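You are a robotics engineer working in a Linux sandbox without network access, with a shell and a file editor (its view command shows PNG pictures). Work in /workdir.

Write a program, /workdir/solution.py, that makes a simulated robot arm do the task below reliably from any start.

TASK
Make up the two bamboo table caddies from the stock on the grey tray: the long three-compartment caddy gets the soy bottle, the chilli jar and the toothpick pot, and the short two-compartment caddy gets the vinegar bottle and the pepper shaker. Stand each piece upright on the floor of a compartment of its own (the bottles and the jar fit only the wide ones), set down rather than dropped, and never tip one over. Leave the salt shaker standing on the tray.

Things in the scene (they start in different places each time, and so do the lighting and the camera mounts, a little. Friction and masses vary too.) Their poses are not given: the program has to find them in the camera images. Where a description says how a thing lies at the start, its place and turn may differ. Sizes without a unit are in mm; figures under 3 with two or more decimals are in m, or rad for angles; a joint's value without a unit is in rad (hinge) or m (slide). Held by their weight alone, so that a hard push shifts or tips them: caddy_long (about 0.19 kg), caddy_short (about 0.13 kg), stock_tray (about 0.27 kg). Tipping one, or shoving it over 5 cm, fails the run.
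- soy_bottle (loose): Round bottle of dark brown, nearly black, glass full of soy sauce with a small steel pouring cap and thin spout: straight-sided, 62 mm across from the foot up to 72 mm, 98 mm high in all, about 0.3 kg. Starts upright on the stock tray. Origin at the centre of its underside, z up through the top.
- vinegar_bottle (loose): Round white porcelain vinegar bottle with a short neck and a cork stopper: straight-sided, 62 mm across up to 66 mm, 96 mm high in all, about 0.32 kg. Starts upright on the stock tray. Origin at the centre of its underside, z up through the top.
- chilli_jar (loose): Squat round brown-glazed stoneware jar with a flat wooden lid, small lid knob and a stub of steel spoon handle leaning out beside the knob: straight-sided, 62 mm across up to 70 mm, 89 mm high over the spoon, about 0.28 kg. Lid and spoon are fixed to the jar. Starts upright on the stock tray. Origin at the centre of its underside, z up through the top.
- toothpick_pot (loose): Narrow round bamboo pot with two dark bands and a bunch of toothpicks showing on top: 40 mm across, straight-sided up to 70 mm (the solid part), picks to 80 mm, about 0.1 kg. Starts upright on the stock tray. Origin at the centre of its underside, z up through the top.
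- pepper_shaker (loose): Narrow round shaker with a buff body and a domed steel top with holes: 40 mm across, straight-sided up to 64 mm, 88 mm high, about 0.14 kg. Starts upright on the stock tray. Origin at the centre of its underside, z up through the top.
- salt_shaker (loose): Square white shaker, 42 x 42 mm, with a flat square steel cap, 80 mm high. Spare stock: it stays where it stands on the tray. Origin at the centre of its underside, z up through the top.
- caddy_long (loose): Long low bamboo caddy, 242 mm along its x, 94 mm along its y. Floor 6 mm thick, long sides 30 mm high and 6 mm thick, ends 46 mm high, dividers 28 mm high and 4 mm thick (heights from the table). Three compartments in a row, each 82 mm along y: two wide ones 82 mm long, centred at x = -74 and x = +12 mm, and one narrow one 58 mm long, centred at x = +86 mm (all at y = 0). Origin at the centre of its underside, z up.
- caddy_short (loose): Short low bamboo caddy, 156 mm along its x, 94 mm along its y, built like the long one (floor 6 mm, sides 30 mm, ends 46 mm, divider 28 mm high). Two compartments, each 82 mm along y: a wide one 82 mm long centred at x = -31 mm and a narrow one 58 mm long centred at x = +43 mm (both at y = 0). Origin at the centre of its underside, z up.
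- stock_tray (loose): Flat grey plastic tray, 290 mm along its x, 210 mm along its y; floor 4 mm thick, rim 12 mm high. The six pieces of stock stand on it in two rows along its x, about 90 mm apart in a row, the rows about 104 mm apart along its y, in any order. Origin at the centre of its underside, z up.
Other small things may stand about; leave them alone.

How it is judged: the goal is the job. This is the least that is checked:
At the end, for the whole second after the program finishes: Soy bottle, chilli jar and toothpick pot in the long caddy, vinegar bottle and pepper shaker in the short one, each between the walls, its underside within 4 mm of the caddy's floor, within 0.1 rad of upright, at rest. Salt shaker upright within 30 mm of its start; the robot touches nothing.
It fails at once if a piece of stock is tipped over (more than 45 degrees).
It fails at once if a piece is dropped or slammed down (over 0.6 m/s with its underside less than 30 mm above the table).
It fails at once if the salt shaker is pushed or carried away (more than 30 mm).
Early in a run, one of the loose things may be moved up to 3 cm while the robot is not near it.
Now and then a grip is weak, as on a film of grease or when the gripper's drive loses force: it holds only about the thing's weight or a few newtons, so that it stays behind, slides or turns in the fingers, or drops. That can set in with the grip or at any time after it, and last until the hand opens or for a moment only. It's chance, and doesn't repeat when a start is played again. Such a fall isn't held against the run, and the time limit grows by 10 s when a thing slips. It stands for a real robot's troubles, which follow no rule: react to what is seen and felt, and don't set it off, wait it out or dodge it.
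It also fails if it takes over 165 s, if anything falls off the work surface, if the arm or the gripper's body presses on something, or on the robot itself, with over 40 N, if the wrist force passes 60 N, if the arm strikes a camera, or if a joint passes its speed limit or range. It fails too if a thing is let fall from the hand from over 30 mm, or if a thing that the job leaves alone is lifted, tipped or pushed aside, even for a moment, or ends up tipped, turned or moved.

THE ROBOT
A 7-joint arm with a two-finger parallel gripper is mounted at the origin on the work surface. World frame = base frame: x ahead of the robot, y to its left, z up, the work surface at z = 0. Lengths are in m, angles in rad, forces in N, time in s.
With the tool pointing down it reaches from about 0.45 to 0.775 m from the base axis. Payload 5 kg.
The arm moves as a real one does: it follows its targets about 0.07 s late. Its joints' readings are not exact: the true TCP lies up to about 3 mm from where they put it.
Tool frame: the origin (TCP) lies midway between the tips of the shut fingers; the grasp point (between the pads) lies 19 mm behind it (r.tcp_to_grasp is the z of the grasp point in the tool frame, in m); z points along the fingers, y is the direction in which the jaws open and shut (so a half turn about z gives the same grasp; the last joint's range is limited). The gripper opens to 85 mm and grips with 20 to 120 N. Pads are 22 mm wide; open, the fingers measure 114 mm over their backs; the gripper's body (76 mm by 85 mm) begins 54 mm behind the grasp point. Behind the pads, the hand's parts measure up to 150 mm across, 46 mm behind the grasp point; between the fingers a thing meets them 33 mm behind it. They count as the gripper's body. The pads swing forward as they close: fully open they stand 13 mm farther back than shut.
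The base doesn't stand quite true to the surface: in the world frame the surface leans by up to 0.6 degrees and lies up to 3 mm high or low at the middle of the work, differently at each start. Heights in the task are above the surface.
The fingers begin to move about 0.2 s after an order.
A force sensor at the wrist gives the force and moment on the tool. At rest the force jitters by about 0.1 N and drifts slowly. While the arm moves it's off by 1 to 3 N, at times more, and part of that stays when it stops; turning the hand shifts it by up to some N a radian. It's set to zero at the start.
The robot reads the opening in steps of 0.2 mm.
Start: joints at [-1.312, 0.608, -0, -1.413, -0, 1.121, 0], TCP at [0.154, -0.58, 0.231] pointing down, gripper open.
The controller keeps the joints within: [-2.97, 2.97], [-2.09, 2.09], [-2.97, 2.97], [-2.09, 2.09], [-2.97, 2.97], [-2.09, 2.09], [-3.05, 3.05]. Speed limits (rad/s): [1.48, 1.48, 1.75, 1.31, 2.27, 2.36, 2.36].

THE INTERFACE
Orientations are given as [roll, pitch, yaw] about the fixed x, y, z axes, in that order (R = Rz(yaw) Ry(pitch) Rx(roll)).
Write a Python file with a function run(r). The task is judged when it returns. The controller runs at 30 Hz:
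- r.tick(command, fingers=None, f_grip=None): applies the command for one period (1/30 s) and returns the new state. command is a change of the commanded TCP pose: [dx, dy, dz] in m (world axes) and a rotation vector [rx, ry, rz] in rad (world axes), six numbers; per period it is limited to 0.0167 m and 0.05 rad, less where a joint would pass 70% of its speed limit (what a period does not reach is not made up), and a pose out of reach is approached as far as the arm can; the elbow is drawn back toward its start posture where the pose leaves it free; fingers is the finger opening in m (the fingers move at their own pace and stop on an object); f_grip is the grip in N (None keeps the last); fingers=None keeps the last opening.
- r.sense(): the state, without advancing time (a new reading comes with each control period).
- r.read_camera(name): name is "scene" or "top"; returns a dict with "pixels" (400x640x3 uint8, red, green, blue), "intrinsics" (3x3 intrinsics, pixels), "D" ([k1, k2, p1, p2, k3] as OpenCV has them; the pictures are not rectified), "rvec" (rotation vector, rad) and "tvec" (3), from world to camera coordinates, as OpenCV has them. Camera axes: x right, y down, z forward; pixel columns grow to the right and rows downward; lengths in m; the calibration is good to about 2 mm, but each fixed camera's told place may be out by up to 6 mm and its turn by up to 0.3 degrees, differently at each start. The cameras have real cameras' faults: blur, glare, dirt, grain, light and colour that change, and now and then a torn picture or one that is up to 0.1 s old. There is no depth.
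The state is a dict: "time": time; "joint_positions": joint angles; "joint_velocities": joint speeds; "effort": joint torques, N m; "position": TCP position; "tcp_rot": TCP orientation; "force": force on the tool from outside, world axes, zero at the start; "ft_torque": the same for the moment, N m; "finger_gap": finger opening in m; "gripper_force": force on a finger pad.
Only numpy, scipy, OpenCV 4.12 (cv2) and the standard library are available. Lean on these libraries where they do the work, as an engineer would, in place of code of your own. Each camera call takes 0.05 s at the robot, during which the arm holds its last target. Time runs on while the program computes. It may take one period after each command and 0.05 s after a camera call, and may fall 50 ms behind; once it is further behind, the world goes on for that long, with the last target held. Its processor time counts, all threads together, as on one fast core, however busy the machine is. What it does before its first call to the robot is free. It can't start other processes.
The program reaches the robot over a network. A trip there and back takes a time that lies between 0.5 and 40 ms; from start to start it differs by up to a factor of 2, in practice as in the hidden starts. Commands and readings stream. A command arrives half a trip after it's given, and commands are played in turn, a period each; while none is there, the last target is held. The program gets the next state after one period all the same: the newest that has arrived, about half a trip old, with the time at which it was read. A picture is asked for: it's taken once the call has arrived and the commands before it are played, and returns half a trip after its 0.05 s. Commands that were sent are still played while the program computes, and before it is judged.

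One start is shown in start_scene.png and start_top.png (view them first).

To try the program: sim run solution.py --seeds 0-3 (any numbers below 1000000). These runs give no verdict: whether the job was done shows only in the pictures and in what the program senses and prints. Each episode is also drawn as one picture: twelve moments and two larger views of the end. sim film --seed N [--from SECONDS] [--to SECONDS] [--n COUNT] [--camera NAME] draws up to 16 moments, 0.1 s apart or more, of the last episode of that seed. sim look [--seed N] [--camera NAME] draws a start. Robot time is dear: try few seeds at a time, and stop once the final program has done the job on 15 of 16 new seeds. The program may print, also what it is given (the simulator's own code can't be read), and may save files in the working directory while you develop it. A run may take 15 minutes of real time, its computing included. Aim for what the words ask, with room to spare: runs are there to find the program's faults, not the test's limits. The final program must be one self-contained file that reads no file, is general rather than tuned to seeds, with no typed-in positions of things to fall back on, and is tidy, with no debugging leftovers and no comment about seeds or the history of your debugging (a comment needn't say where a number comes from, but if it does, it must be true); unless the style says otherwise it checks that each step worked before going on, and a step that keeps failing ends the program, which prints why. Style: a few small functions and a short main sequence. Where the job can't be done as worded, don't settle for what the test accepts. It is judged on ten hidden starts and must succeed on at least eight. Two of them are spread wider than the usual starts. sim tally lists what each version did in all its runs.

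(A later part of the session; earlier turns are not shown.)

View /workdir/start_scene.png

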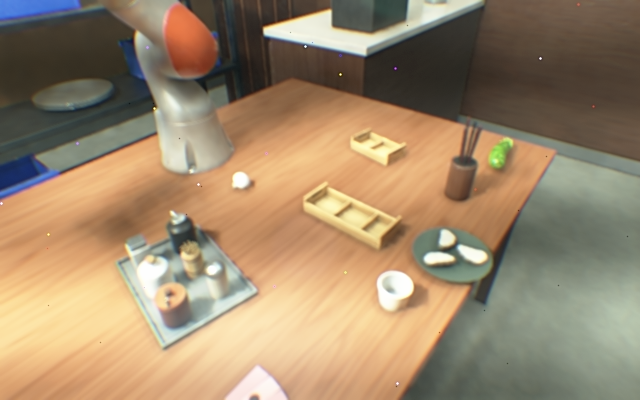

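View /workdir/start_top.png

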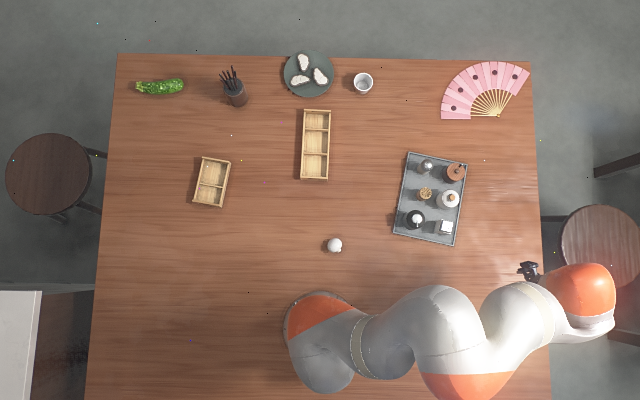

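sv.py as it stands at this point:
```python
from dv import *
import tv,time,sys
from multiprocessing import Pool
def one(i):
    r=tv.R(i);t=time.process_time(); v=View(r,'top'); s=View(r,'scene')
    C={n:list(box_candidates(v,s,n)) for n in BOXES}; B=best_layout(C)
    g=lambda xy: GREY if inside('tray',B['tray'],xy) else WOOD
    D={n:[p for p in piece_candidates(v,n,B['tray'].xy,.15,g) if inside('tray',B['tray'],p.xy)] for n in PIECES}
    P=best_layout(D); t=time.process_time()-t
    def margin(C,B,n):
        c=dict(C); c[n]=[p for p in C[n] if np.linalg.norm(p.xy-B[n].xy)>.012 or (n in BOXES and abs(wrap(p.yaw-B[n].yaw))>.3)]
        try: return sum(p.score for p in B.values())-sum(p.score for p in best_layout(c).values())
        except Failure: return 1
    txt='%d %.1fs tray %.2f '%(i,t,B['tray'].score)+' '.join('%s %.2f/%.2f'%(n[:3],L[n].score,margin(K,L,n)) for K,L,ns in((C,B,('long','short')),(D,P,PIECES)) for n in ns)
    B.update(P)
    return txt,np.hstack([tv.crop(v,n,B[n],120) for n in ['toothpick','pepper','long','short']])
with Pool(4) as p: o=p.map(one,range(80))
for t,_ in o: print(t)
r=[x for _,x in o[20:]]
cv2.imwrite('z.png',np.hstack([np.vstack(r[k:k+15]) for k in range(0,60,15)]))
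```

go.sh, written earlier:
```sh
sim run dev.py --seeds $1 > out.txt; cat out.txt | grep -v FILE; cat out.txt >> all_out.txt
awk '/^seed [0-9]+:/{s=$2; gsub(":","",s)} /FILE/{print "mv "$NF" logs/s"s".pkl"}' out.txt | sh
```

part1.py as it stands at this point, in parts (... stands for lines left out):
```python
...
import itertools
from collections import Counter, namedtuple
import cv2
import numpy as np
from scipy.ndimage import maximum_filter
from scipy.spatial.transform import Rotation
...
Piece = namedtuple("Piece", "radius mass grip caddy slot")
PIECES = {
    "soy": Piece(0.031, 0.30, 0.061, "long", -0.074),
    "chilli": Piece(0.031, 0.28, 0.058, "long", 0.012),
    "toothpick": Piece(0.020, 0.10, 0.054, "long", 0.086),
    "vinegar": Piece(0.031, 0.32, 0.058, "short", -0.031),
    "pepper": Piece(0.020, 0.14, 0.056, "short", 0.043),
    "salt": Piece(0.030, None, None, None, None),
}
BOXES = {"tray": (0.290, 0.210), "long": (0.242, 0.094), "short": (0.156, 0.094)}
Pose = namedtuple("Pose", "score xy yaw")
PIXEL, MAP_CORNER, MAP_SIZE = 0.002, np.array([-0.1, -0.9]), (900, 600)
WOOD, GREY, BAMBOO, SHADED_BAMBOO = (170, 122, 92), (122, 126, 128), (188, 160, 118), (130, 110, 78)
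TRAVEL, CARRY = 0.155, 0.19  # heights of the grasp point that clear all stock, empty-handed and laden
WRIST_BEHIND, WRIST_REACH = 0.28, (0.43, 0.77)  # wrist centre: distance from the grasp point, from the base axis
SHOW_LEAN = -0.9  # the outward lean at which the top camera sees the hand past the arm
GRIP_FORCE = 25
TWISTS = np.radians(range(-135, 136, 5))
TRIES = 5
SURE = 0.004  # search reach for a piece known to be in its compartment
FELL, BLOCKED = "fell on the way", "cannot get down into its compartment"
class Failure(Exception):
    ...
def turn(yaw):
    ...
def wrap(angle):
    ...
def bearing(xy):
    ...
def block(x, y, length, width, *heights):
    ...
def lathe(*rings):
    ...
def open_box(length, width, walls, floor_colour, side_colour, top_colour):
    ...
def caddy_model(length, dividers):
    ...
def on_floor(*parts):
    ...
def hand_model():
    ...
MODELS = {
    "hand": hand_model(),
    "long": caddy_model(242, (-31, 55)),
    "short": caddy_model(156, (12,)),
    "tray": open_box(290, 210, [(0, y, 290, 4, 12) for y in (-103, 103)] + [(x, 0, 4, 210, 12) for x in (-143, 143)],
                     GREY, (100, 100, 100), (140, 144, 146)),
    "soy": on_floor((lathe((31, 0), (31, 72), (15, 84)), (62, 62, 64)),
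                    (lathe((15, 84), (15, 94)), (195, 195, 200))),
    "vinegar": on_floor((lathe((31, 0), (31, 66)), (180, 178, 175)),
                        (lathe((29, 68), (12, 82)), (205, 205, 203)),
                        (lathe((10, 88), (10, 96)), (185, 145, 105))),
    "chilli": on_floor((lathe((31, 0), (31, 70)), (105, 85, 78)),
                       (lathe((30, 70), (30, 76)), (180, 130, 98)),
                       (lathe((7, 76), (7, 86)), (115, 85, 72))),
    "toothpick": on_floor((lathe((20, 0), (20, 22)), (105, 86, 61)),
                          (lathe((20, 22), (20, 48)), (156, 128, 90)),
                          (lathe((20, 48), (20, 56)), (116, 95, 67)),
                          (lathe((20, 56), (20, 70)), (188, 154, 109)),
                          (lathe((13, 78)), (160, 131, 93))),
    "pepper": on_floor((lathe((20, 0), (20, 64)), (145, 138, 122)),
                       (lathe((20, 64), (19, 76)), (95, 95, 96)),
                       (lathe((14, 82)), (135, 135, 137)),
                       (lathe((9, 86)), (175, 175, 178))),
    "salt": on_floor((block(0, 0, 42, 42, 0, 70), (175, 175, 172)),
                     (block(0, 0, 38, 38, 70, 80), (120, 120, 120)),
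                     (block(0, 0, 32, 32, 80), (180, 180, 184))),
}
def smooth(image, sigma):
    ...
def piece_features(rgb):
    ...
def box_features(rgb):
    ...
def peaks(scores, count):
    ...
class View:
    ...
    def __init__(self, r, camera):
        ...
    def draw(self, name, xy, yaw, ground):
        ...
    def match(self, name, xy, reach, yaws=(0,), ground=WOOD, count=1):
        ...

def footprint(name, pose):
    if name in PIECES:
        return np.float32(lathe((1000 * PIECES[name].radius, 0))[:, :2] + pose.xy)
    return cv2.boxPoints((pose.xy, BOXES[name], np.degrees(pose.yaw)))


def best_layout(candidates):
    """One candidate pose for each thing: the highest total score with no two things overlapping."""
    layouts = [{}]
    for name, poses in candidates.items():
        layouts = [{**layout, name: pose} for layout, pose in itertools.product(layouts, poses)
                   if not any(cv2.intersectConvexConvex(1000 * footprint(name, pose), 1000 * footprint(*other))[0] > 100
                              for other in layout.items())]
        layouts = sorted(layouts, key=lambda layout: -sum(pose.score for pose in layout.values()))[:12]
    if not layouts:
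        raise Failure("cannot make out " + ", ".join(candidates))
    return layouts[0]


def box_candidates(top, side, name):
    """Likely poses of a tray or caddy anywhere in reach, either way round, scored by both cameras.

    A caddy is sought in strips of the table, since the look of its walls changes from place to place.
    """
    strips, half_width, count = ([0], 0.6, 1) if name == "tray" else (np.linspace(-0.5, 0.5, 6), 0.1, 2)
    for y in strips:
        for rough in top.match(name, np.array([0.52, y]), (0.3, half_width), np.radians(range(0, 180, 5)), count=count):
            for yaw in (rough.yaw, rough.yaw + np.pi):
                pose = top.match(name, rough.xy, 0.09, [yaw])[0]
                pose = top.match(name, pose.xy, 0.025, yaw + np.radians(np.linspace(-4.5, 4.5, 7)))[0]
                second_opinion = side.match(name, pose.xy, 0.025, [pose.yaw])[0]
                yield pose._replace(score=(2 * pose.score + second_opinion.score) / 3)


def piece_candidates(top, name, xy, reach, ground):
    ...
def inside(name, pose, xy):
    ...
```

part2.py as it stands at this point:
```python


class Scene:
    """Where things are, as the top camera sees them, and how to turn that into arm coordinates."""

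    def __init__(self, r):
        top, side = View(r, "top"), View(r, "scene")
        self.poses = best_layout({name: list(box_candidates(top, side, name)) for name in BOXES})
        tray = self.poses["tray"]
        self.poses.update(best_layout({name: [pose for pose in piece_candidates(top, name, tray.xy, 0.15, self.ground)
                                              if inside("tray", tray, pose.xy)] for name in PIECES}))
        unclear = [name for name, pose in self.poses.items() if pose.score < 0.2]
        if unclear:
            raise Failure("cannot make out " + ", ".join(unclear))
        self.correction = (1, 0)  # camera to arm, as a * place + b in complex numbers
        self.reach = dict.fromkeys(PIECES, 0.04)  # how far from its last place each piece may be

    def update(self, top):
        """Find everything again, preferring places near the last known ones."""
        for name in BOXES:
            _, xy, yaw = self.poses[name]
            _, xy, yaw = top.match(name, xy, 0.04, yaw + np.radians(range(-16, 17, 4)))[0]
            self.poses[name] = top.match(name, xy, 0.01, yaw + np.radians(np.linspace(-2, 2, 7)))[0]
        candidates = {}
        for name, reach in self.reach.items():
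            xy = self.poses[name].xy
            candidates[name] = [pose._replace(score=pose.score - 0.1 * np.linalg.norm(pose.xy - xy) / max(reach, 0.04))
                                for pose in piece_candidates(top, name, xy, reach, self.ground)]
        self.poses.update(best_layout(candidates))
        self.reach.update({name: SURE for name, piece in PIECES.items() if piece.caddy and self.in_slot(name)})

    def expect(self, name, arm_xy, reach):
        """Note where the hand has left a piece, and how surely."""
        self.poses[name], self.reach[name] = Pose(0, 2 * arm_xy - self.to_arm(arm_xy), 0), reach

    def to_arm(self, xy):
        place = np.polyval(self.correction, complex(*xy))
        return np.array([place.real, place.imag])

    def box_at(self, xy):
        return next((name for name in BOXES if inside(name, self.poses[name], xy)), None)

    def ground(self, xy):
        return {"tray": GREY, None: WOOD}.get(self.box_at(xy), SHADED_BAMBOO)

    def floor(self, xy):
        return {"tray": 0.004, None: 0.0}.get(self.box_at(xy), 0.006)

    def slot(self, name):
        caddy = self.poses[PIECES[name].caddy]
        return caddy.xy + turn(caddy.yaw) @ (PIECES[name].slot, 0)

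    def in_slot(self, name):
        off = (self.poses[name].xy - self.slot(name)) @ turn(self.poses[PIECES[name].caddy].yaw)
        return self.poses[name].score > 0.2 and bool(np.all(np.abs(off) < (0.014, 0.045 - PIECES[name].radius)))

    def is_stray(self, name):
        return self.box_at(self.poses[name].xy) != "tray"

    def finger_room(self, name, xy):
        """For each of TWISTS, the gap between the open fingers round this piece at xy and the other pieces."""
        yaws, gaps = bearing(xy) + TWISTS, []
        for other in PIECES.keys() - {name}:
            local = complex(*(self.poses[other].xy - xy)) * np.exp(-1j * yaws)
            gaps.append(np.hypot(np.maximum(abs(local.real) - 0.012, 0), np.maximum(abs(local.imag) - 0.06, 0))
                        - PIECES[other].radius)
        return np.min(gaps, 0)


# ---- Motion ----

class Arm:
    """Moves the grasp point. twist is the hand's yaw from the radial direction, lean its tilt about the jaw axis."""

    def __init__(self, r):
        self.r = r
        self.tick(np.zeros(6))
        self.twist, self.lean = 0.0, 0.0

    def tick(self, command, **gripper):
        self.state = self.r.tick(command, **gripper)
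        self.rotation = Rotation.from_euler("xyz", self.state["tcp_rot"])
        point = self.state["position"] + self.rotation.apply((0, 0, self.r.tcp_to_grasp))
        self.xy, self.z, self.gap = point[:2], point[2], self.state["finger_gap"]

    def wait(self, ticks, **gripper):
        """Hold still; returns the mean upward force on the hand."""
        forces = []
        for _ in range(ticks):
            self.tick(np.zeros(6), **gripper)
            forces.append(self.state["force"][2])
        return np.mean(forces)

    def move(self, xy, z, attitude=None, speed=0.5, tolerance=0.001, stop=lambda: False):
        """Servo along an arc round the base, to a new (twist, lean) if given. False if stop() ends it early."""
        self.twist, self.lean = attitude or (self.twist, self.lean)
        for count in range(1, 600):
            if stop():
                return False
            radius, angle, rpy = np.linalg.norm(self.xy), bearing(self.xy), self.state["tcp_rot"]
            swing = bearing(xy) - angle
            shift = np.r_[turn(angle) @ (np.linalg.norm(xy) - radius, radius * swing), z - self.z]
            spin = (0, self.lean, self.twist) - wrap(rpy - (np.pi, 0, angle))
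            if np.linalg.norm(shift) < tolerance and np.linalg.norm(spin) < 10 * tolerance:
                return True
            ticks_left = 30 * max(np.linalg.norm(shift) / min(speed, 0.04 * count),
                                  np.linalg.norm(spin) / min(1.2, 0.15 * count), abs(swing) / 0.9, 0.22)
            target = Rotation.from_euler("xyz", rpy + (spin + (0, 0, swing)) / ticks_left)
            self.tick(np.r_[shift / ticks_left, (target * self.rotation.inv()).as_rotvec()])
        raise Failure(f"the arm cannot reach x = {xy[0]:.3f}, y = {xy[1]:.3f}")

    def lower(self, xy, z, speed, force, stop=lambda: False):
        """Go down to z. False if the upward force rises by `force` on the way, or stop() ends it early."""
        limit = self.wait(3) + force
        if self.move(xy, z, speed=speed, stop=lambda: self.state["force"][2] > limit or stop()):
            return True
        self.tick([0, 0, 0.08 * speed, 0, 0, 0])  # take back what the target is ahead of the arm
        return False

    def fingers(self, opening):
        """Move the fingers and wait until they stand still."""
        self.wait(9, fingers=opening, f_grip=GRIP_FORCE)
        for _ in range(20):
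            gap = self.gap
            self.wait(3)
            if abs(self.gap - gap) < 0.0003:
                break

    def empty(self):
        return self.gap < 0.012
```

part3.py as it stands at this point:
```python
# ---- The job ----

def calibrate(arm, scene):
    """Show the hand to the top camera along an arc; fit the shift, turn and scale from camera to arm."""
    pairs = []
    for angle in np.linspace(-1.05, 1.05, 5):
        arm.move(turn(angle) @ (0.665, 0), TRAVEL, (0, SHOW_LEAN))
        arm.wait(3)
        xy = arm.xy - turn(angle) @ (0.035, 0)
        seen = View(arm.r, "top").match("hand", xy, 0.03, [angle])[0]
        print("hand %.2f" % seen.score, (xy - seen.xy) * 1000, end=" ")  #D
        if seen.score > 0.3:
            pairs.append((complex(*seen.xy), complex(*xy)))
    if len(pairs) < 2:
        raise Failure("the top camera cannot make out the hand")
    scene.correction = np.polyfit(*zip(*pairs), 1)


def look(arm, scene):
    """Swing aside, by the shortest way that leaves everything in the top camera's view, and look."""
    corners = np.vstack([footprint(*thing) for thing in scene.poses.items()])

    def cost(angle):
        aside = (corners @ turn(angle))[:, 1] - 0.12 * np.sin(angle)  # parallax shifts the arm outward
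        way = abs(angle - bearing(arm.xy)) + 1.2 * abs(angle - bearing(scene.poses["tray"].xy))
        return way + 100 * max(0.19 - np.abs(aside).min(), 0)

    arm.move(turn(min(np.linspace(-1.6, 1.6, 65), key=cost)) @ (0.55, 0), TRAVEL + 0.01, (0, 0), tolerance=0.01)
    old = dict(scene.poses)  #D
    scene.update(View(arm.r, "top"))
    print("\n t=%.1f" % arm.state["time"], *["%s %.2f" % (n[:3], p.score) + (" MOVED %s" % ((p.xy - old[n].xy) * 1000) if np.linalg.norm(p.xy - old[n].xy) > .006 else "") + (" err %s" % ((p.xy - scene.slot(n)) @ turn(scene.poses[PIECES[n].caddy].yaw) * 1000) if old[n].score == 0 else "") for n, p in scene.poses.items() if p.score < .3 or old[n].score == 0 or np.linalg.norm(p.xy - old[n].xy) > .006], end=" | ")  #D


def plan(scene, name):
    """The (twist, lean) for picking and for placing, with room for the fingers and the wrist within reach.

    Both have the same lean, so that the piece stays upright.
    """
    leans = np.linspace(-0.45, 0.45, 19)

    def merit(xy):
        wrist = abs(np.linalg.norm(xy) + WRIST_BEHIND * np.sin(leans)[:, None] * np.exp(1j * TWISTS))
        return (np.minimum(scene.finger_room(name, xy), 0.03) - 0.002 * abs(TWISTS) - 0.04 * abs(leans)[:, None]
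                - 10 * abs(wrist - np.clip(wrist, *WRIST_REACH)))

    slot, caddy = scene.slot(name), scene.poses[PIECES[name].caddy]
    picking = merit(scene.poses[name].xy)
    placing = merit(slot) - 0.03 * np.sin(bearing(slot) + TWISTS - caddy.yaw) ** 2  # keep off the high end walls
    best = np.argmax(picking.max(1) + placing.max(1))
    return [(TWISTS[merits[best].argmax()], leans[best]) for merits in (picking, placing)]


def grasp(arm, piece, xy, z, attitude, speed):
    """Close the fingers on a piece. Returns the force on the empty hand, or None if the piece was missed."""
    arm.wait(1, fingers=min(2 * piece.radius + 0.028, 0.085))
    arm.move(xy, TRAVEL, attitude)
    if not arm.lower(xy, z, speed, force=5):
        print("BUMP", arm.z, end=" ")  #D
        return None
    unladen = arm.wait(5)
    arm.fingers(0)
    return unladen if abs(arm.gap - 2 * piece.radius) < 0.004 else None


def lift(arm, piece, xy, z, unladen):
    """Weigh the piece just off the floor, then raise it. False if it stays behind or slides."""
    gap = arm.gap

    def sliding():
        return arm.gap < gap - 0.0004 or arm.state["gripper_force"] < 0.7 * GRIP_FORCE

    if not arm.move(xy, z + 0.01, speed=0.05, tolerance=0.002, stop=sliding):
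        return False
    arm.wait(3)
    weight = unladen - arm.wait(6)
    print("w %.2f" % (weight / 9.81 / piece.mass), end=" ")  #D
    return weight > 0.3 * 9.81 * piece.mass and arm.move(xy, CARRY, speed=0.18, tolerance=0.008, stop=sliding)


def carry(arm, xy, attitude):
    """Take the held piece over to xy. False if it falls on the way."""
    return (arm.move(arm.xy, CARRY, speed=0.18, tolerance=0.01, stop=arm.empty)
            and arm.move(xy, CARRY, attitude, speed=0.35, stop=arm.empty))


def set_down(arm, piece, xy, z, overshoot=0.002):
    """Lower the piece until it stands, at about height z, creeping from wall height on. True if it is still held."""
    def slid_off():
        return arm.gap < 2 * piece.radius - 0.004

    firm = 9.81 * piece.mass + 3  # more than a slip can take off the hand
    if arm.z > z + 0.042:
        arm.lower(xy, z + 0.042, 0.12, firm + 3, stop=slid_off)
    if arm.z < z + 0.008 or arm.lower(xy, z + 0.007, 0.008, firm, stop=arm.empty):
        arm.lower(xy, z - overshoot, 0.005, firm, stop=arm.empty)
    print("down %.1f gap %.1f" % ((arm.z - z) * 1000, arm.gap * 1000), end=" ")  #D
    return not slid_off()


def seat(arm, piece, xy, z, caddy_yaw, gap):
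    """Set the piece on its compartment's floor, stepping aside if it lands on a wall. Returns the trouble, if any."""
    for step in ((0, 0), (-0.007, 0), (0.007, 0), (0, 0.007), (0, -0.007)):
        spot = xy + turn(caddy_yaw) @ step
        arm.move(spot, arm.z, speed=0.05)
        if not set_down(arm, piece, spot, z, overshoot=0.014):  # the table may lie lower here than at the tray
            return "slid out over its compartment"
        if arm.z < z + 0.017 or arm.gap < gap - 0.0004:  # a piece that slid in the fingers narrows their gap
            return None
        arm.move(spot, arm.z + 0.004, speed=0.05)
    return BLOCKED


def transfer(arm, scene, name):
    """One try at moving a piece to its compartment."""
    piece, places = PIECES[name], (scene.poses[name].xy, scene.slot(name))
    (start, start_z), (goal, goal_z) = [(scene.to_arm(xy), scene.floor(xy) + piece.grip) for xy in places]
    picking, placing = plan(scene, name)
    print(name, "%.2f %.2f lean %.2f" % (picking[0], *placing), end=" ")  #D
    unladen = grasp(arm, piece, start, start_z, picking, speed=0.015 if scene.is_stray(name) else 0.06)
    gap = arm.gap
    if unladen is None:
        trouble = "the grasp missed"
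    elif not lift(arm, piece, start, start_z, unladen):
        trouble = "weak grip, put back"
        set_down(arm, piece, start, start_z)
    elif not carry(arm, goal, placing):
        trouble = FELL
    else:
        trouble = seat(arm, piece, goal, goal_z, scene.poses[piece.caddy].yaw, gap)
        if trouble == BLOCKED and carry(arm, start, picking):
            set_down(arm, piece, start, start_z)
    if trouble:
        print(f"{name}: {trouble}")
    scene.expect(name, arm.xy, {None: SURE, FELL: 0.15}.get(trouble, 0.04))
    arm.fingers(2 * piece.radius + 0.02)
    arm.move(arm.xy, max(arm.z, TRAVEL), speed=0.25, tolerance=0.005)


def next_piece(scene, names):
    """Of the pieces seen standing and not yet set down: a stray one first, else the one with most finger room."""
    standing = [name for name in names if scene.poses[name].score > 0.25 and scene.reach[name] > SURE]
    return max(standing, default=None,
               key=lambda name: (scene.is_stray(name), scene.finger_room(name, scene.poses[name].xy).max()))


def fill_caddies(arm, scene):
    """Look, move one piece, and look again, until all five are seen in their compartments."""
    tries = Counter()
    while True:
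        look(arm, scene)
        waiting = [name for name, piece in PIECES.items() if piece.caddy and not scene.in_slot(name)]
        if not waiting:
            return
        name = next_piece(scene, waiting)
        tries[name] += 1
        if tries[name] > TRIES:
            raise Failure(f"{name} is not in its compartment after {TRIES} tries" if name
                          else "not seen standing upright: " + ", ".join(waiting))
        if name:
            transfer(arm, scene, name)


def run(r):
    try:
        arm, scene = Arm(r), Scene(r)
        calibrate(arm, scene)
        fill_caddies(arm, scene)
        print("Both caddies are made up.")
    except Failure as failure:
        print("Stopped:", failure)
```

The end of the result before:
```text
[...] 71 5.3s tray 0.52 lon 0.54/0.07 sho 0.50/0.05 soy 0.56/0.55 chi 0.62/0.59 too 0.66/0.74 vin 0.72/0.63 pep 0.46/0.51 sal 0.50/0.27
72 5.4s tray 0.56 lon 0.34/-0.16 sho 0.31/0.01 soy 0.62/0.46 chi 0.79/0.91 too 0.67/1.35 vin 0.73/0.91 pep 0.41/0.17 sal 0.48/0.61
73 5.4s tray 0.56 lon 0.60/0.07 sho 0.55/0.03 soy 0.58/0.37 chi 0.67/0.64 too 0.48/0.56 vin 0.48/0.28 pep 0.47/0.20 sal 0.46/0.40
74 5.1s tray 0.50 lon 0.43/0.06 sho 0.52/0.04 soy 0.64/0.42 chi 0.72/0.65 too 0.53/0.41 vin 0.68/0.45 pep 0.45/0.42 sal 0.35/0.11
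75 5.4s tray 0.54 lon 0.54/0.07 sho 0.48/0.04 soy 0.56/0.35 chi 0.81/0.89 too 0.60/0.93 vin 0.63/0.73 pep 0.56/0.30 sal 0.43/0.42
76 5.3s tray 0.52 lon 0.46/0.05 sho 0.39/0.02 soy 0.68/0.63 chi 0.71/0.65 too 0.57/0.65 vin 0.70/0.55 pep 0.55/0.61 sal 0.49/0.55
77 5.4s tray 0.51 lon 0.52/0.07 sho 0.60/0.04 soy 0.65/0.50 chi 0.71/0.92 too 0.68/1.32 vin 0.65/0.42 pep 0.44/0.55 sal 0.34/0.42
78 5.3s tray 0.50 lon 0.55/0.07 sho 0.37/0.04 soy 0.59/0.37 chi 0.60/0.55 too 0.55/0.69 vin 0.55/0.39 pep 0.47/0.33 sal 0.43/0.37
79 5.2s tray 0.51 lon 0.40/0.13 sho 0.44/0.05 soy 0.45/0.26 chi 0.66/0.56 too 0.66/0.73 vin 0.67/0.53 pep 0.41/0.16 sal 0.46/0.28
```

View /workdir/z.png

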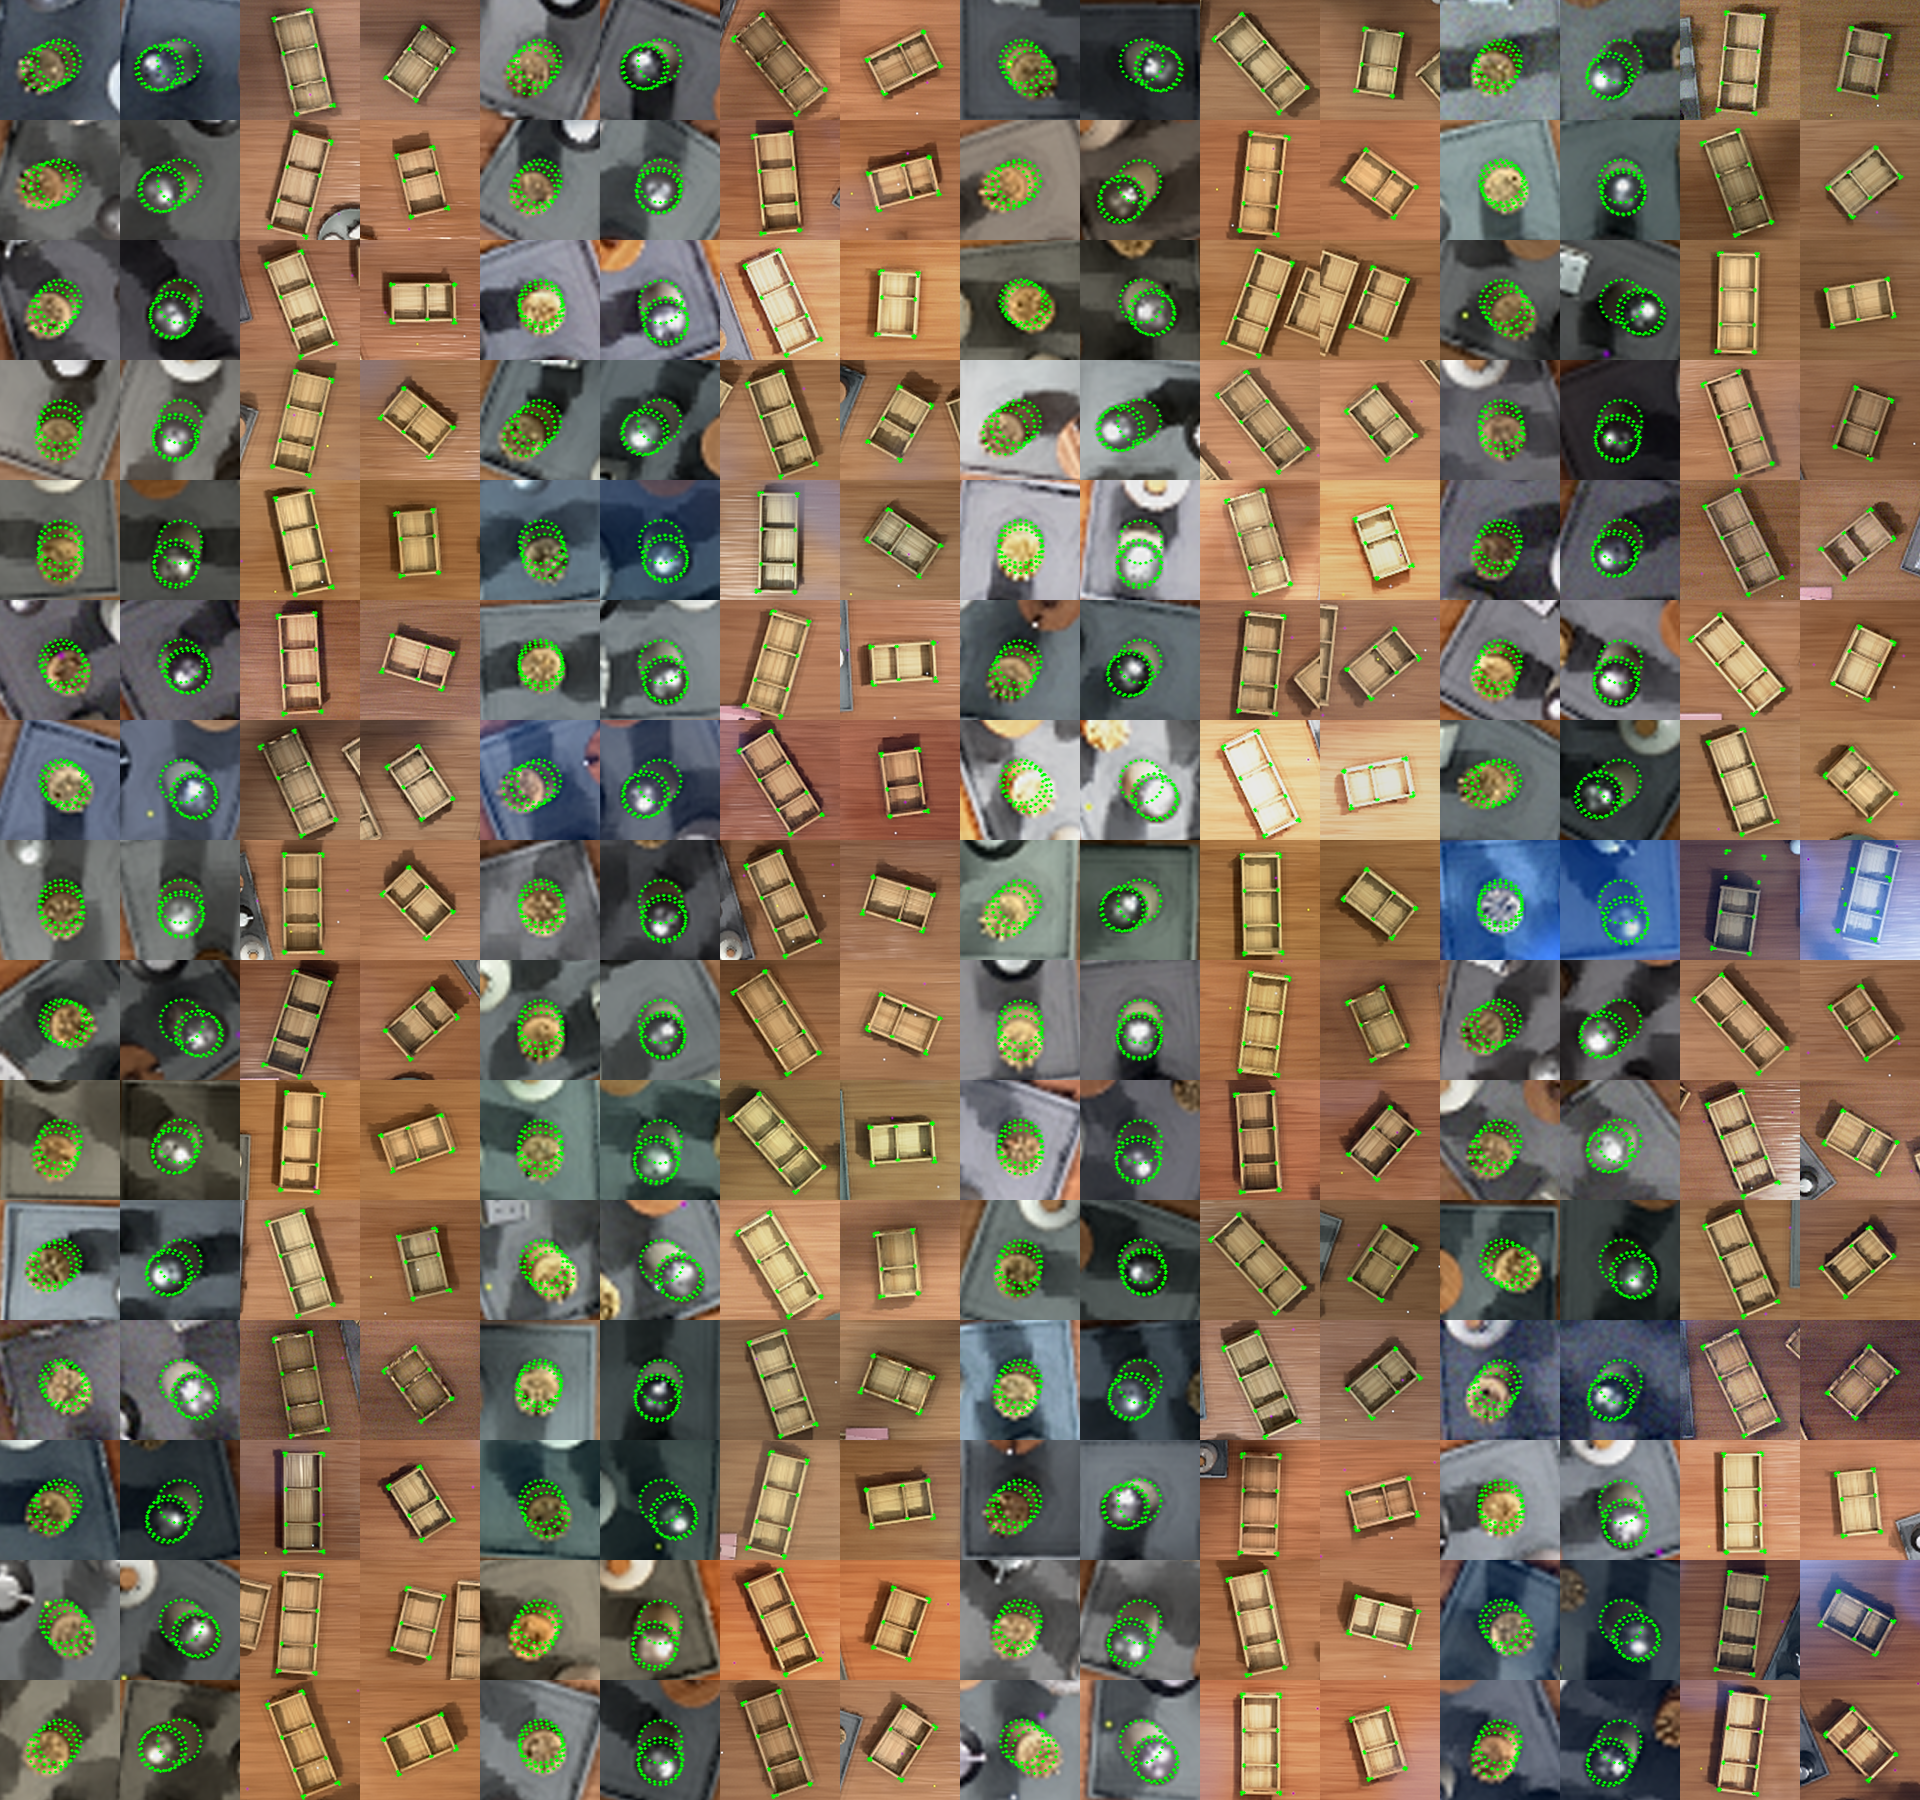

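```bash
cd /workdir; python3 - <<'E'
s=open('part1.py').read()
a=s.index("def best_layout");b=s.index("def box_candidates")
s=s[:a]+'''def best_layout(candidates):
    """One candidate pose for each thing: the highest total score with no two things overlapping."""
    layouts = [[]]
    for name, poses in candidates.items():
        options = [(pose, 1000 * footprint(name, pose)) for pose in poses]
        layouts = [layout + [(pose, outline)] for layout, (pose, outline) in itertools.product(layouts, options)
                   if all(cv2.intersectConvexConvex(outline, other)[0] < 100 for _, other in layout)]
        layouts = sorted(layouts, key=lambda layout: -sum(pose.score for pose, _ in layout))[:60]
    if not layouts:
        raise Failure("cannot make out " + ", ".join(candidates))
    return {name: pose for name, (pose, _) in zip(candidates, layouts[0])}


'''+s[b:]
open('part1.py','w').write(s)
E
for w in 1.5 1.0 0.7; do sed -i -E "s/[0-9.]+ \* np.tanh\(redness/$w * np.tanh(redness/" part1.py; OMP_NUM_THREADS=1 python3 sv.py > sv$w.txt; cp z.png sv$w.png; python3 - $w <<'E'
import re,sys,numpy as np
A=np.array([[float(x) for x in re.findall(r'-?[\d.]+',l)] for l in open(f'sv{sys.argv[1]}.txt')])
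print(sys.argv[1],'time',A[:,1].mean())
for k,n in zip(range(2,7),'tray long lmargin short smargin'.split()): print('  ',n,A[:,k].mean().round(3),[(int(i),float(A[i,k])) for i in A[:,k].argsort()[:6]])
E
done
```

```text
1.5 time 4.984999999999999
   tray 0.528 [(9, 0.4), (56, 0.44), (37, 0.46), (18, 0.46), (68, 0.47), (26, 0.48)]
   long 0.537 [(72, 0.32), (14, 0.38), (79, 0.4), (74, 0.43), (61, 0.44), (76, 0.46)]
   lmargin 0.064 [(0, 0.02), (4, 0.02), (72, 0.02), (35, 0.04), (57, 0.04), (44, 0.04)]
   short 0.544 [(78, 0.37), (76, 0.39), (79, 0.44), (46, 0.45), (6, 0.46), (31, 0.47)]
   smargin 0.042 [(56, 0.0), (10, 0.02), (36, 0.02), (55, 0.02), (61, 0.02), (66, 0.02)]
1.0 time 5.08625
   tray 0.473 [(9, 0.38), (56, 0.41), (25, 0.42), (26, 0.42), (37, 0.42), (31, 0.43)]
   long 0.539 [(72, 0.36), (14, 0.42), (74, 0.44), (61, 0.44), (79, 0.46), (35, 0.47)]
   lmargin 0.078 [(0, 0.03), (4, 0.04), (57, 0.05), (44, 0.05), (72, 0.05), (11, 0.06)]
   short 0.548 [(76, 0.43), (78, 0.46), (65, 0.47), (6, 0.48), (31, 0.49), (4, 0.49)]
   smargin 0.051 [(1, 0.03), (10, 0.03), (61, 0.03), (36, 0.03), (55, 0.03), (59, 0.03)]
0.7 time 5.055
   tray 0.432 [(25, 0.36), (9, 0.37), (26, 0.39), (31, 0.39), (56, 0.39), (37, 0.39)]
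   long 0.543 [(72, 0.43), (14, 0.44), (74, 0.44), (61, 0.44), (35, 0.47), (42, 0.47)]
   lmargin 0.086 [(0, 0.05), (4, 0.06), (9, 0.06), (8, 0.06), (11, 0.06), (35, 0.06)]
   short 0.554 [(76, 0.45), (65, 0.47), (6, 0.49), (5, 0.49), (54, 0.49), (22, 0.5)]
   smargin 0.057 [(1, 0.03), (36, 0.03), (61, 0.03), (66, 0.03), (35, 0.04), (49, 0.04)]
```

View /workdir/sv0.7.png

```bash
cd /workdir; grep -n "np.tanh(redness" part1.py; python3 - <<'E'
s=open('part2.py').read()
if 'slot_is_free' not in s:
    s=s.replace("    def is_stray",'''    def slot_is_free(self, name):
        return all(np.linalg.norm(self.poses[other].xy - self.slot(name)) > PIECES[name].radius + PIECES[other].radius
                   for other in PIECES.keys() - {name})

    def is_stray''');open('part2.py','w').write(s)
    s=open('part3.py').read()
    s=s.replace("and scene.reach[name] > SURE]","and scene.reach[name] > SURE\n                and scene.slot_is_free(name)]")
    s=s.replace('"not seen standing upright: "','"not seen standing, or no free compartment: "')
    open('part3.py','w').write(s)
E
sh build.sh; sh go.sh 1000,1007,72,56 | grep -v "^ *$"
```

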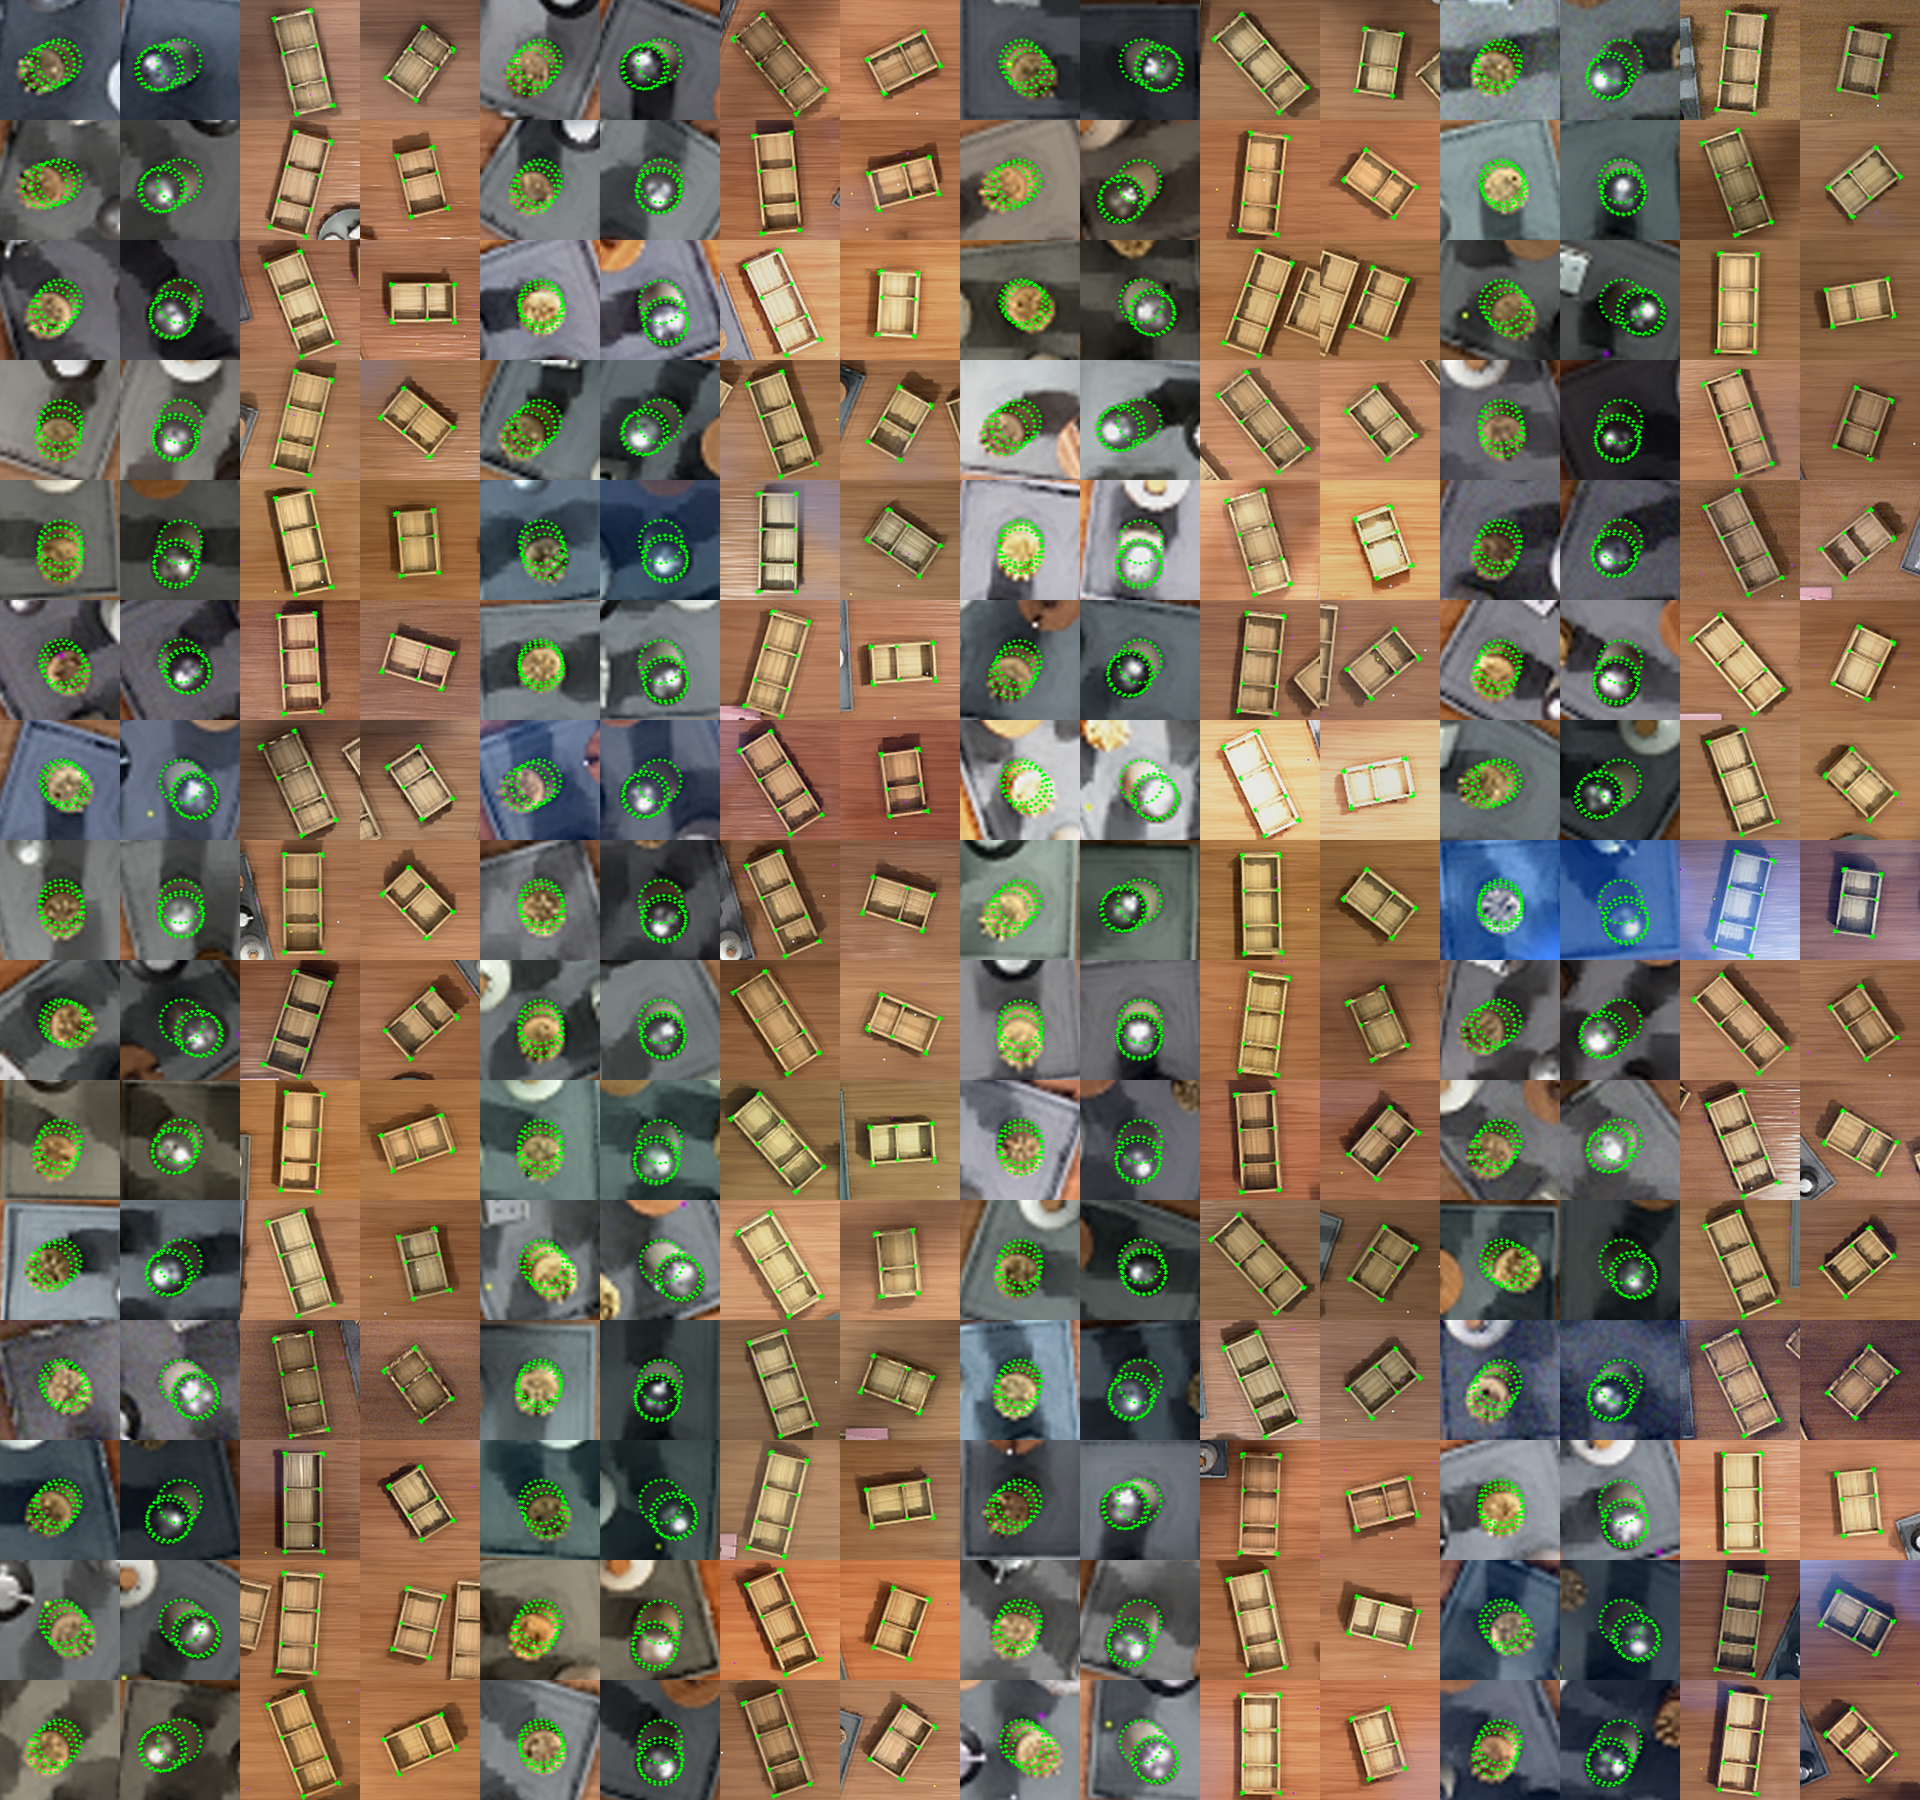

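```text
143:    return np.dstack([ridges / np.sqrt(cv2.blur(ridges ** 2, (11, 11)) + 0.025 ** 2), 0.7 * np.tanh(redness / 0.06)])
seed 1000: ran (103.3 s, 7.04 s of it while the program computed)
  peaks (forces smoothed over 0.04 s; joint_speed as a share of its limit): {'wrist_N': 14.14, 'joint_speed': 0.7}
  printed:
    hand 0.44 [-4.1 -6. ] hand 0.53 [-4.2 -5.2] hand 0.59 [-3.5 -5.3] hand 0.27 [-2.9 -5.1] hand 0.53 [-2.7 -5.2] 
     t=16.3 lon 0.63 MOVED [ -1.9 -19.4] | toothpick -0.26 -0.17 lean 0.00 w 1.39 down 2.4 gap 39.3 
     t=32.4 too 0.35 err [-0.8 -1.9] | pepper -0.96 -1.40 lean 0.00 w 0.75 down 5.4 gap 40.0 
     t=50.2 pep 0.25 MOVED [5.  6.4] err [ 7.9 -0.7] | soy -0.09 -0.26 lean 0.00 w 1.31 down 0.3 gap 61.1 
     t=66.5 soy 0.54 err [ 1.8 -1. ] pep 0.30 | vinegar 0.26 -1.31 lean 0.00 w 0.95 down 4.2 gap 61.0 
     t=83.7 vin 0.41 err [-2.4  1.4] pep 0.27 | chilli -0.35 -0.26 lean 0.00 w 0.98 down 1.6 gap 61.1 
     t=101.3 chi 0.43 err [ 1.2 -2.1] | Both caddies are made up.
seed 1007: ran (116.82 s, 7.38 s of it while the program computed)
  peaks (forces smoothed over 0.04 s; joint_speed as a share of its limit): {'wrist_N': 13.08, 'joint_speed': 0.7}
  printed:
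    hand 0.54 [1.2 3.8] hand 0.39 [3.1 2.5] hand 0.40 [6.4 1.3] hand 0.47 [8.8 2.5] hand 0.55 [10.7  5.5] 
     t=16.4 sho 0.61 MOVED [ 6.4 16.6] | vinegar 0.00 0.61 lean 0.00 w 0.97 down -0.1 gap 61.1 
     t=34.9 vin 0.46 err [-0.6  0.3] | chilli 0.00 -0.79 lean 0.00 down 2.5 gap 61.1 chilli: weak grip, put back
     t=42.2 chi 0.64 err [  81.9 -536.1] | chilli 0.00 -0.79 lean 0.00 w 1.23 down -1.7 gap 61.1 
     t=60.9 chi 0.32 err [ 2.2 -2.6] | soy -0.09 -0.87 lean 0.00 w 0.82 down -3.1 gap 61.1 
     t=78.9 soy 0.46 err [ 2.9 -0.1] | toothpick -0.44 -0.70 lean 0.00 w 0.68 down -1.7 gap 39.4 
     t=98.5 too 0.20 err [ 4.6 -0.6] | pepper 0.00 0.70 lean 0.00 w 1.35 down 2.1 gap 39.9 
     t=114.8 too 0.21 pep 0.31 err [-3.6  0.4] | Both caddies are made up.
seed 72: ran (103.95 s, 7.23 s of it while the program computed)
  peaks (forces smoothed over 0.04 s; joint_speed as a share of its limit): {'wrist_N': 13.48, 'joint_speed': 0.7}
  printed:
    hand 0.52 [-7.8  0.3] hand 0.51 [-8.2  0.3] hand 0.58 [-7.4 -0.7] hand 0.41 [-5.7 -1. ] hand 0.53 [-4.7 -0.6] 
     t=16.5 lon 0.44 MOVED [-13.7   8.7] | chilli 0.70 -0.70 lean 0.00 w 0.81 down -0.8 gap 61.1 
     t=33.4 chi 0.37 err [ 1.7 -2.2] | toothpick 0.00 -0.70 lean 0.00 w 1.44 down -1.2 gap 39.4 
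     t=51.0 too 0.18 err [-3.7 -4.5] | pepper 0.52 0.26 lean 0.00 w 0.92 down 1.2 gap 40.0 
     t=67.6 too 0.19 pep 0.31 err [ 1.5 -1.3] | soy 1.05 -0.87 lean 0.00 w 0.91 down -0.6 gap 61.1 
     t=85.1 soy 0.50 err [ 2.2 -0.5] too 0.20 pep 0.28 | vinegar 0.00 0.17 lean 0.00 w 1.04 down 0.8 gap 61.1 
     t=101.4 too 0.20 vin 0.50 err [-0.2  0.2] | 
     t=101.4 too 0.20 | Both caddies are made up.
seed 56: stopped at 124.80 s: the program stopped with an error, or used up its computing time (124.8 s, 8.4 s of it while the program computed)
  peaks (forces smoothed over 0.04 s; joint_speed as a share of its limit): {'wrist_N': 24.26, 'joint_speed': 0.7}
  printed:
    Traceback (most recent call last):
      File "/workdir/dev.py", line 573, in run
    OSError: [Errno 27] File too large
    hand 0.59 [-4.5  4.3] hand 0.54 [-4.3  4.7] hand 0.57 [-3.8  4.8] hand 0.30 [-3.3  5. ] hand 0.56 [-3.4  6.4] 
     t=17.1 lon 0.66 MOVED [ -0.  -24.3] | vinegar 0.26 -0.96 lean 0.00 w 1.06 down 3.2 gap 61.1 
     t=35.1 vin 0.59 err [ 0.6 -0.3] | pepper -0.17 -0.87 lean 0.00 w 1.09 down 2.9 gap 40.0 
     t=52.2 pep 0.47 err [1.1 0.8] | chilli -1.05 0.35 lean 0.00 w 0.97 down 0.3 gap 61.3 
     t=70.3 chi 0.28 err [-2.9  1. ] | toothpick 0.44 0.26 lean 0.00 w 0.76 down 0.1 gap 39.4 
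     t=87.4 too 0.20 err [-0.4 -1.1] | soy 0.00 0.44 lean 0.00 down -1.1 gap 61.6 soy: weak grip, put back
     t=95.2 soy 0.61 err [ 49.4 344. ] too 0.22 | soy 0.00 0.44 lean 0.00 w 0.53 down 12.3 gap 60.7 soy: weak grip, put back
     t=104.4 soy 0.61 err [ 50.1 343.3] too 0.22 | soy 0.00 0.44 lean 0.00 w 1.03 down 1.4 gap 61.1 
     t=121.1 soy 0.45 err [ 1.5 -0.4] chi 0.27 too 0.19 | 
     t=121.1 chi 0.27 too 0.19 | 
     t=121.1 chi 0.27 too 0.19 | 
     t=121.1 chi 0.27 too 0.19 | 
     t=121.1 chi 0.27 too 0.19 | 
     t=121.1 chi 0.27 too 0.19 | Stopped: not seen standing, or no free compartment: toothpick
seed 56 drawn, picture: /workdir/pics/film_129_56.png
seed 72 drawn, picture: /workdir/pics/film_129_72.png
seed 1000 drawn, picture: /workdir/pics/film_129_1000.png
seed 1007 drawn, picture: /workdir/pics/film_129_1007.png
4 run
sh: line 4: syntax error near unexpected token `)'
sh: line 4: `mv n) logs/s56.pkl'
```

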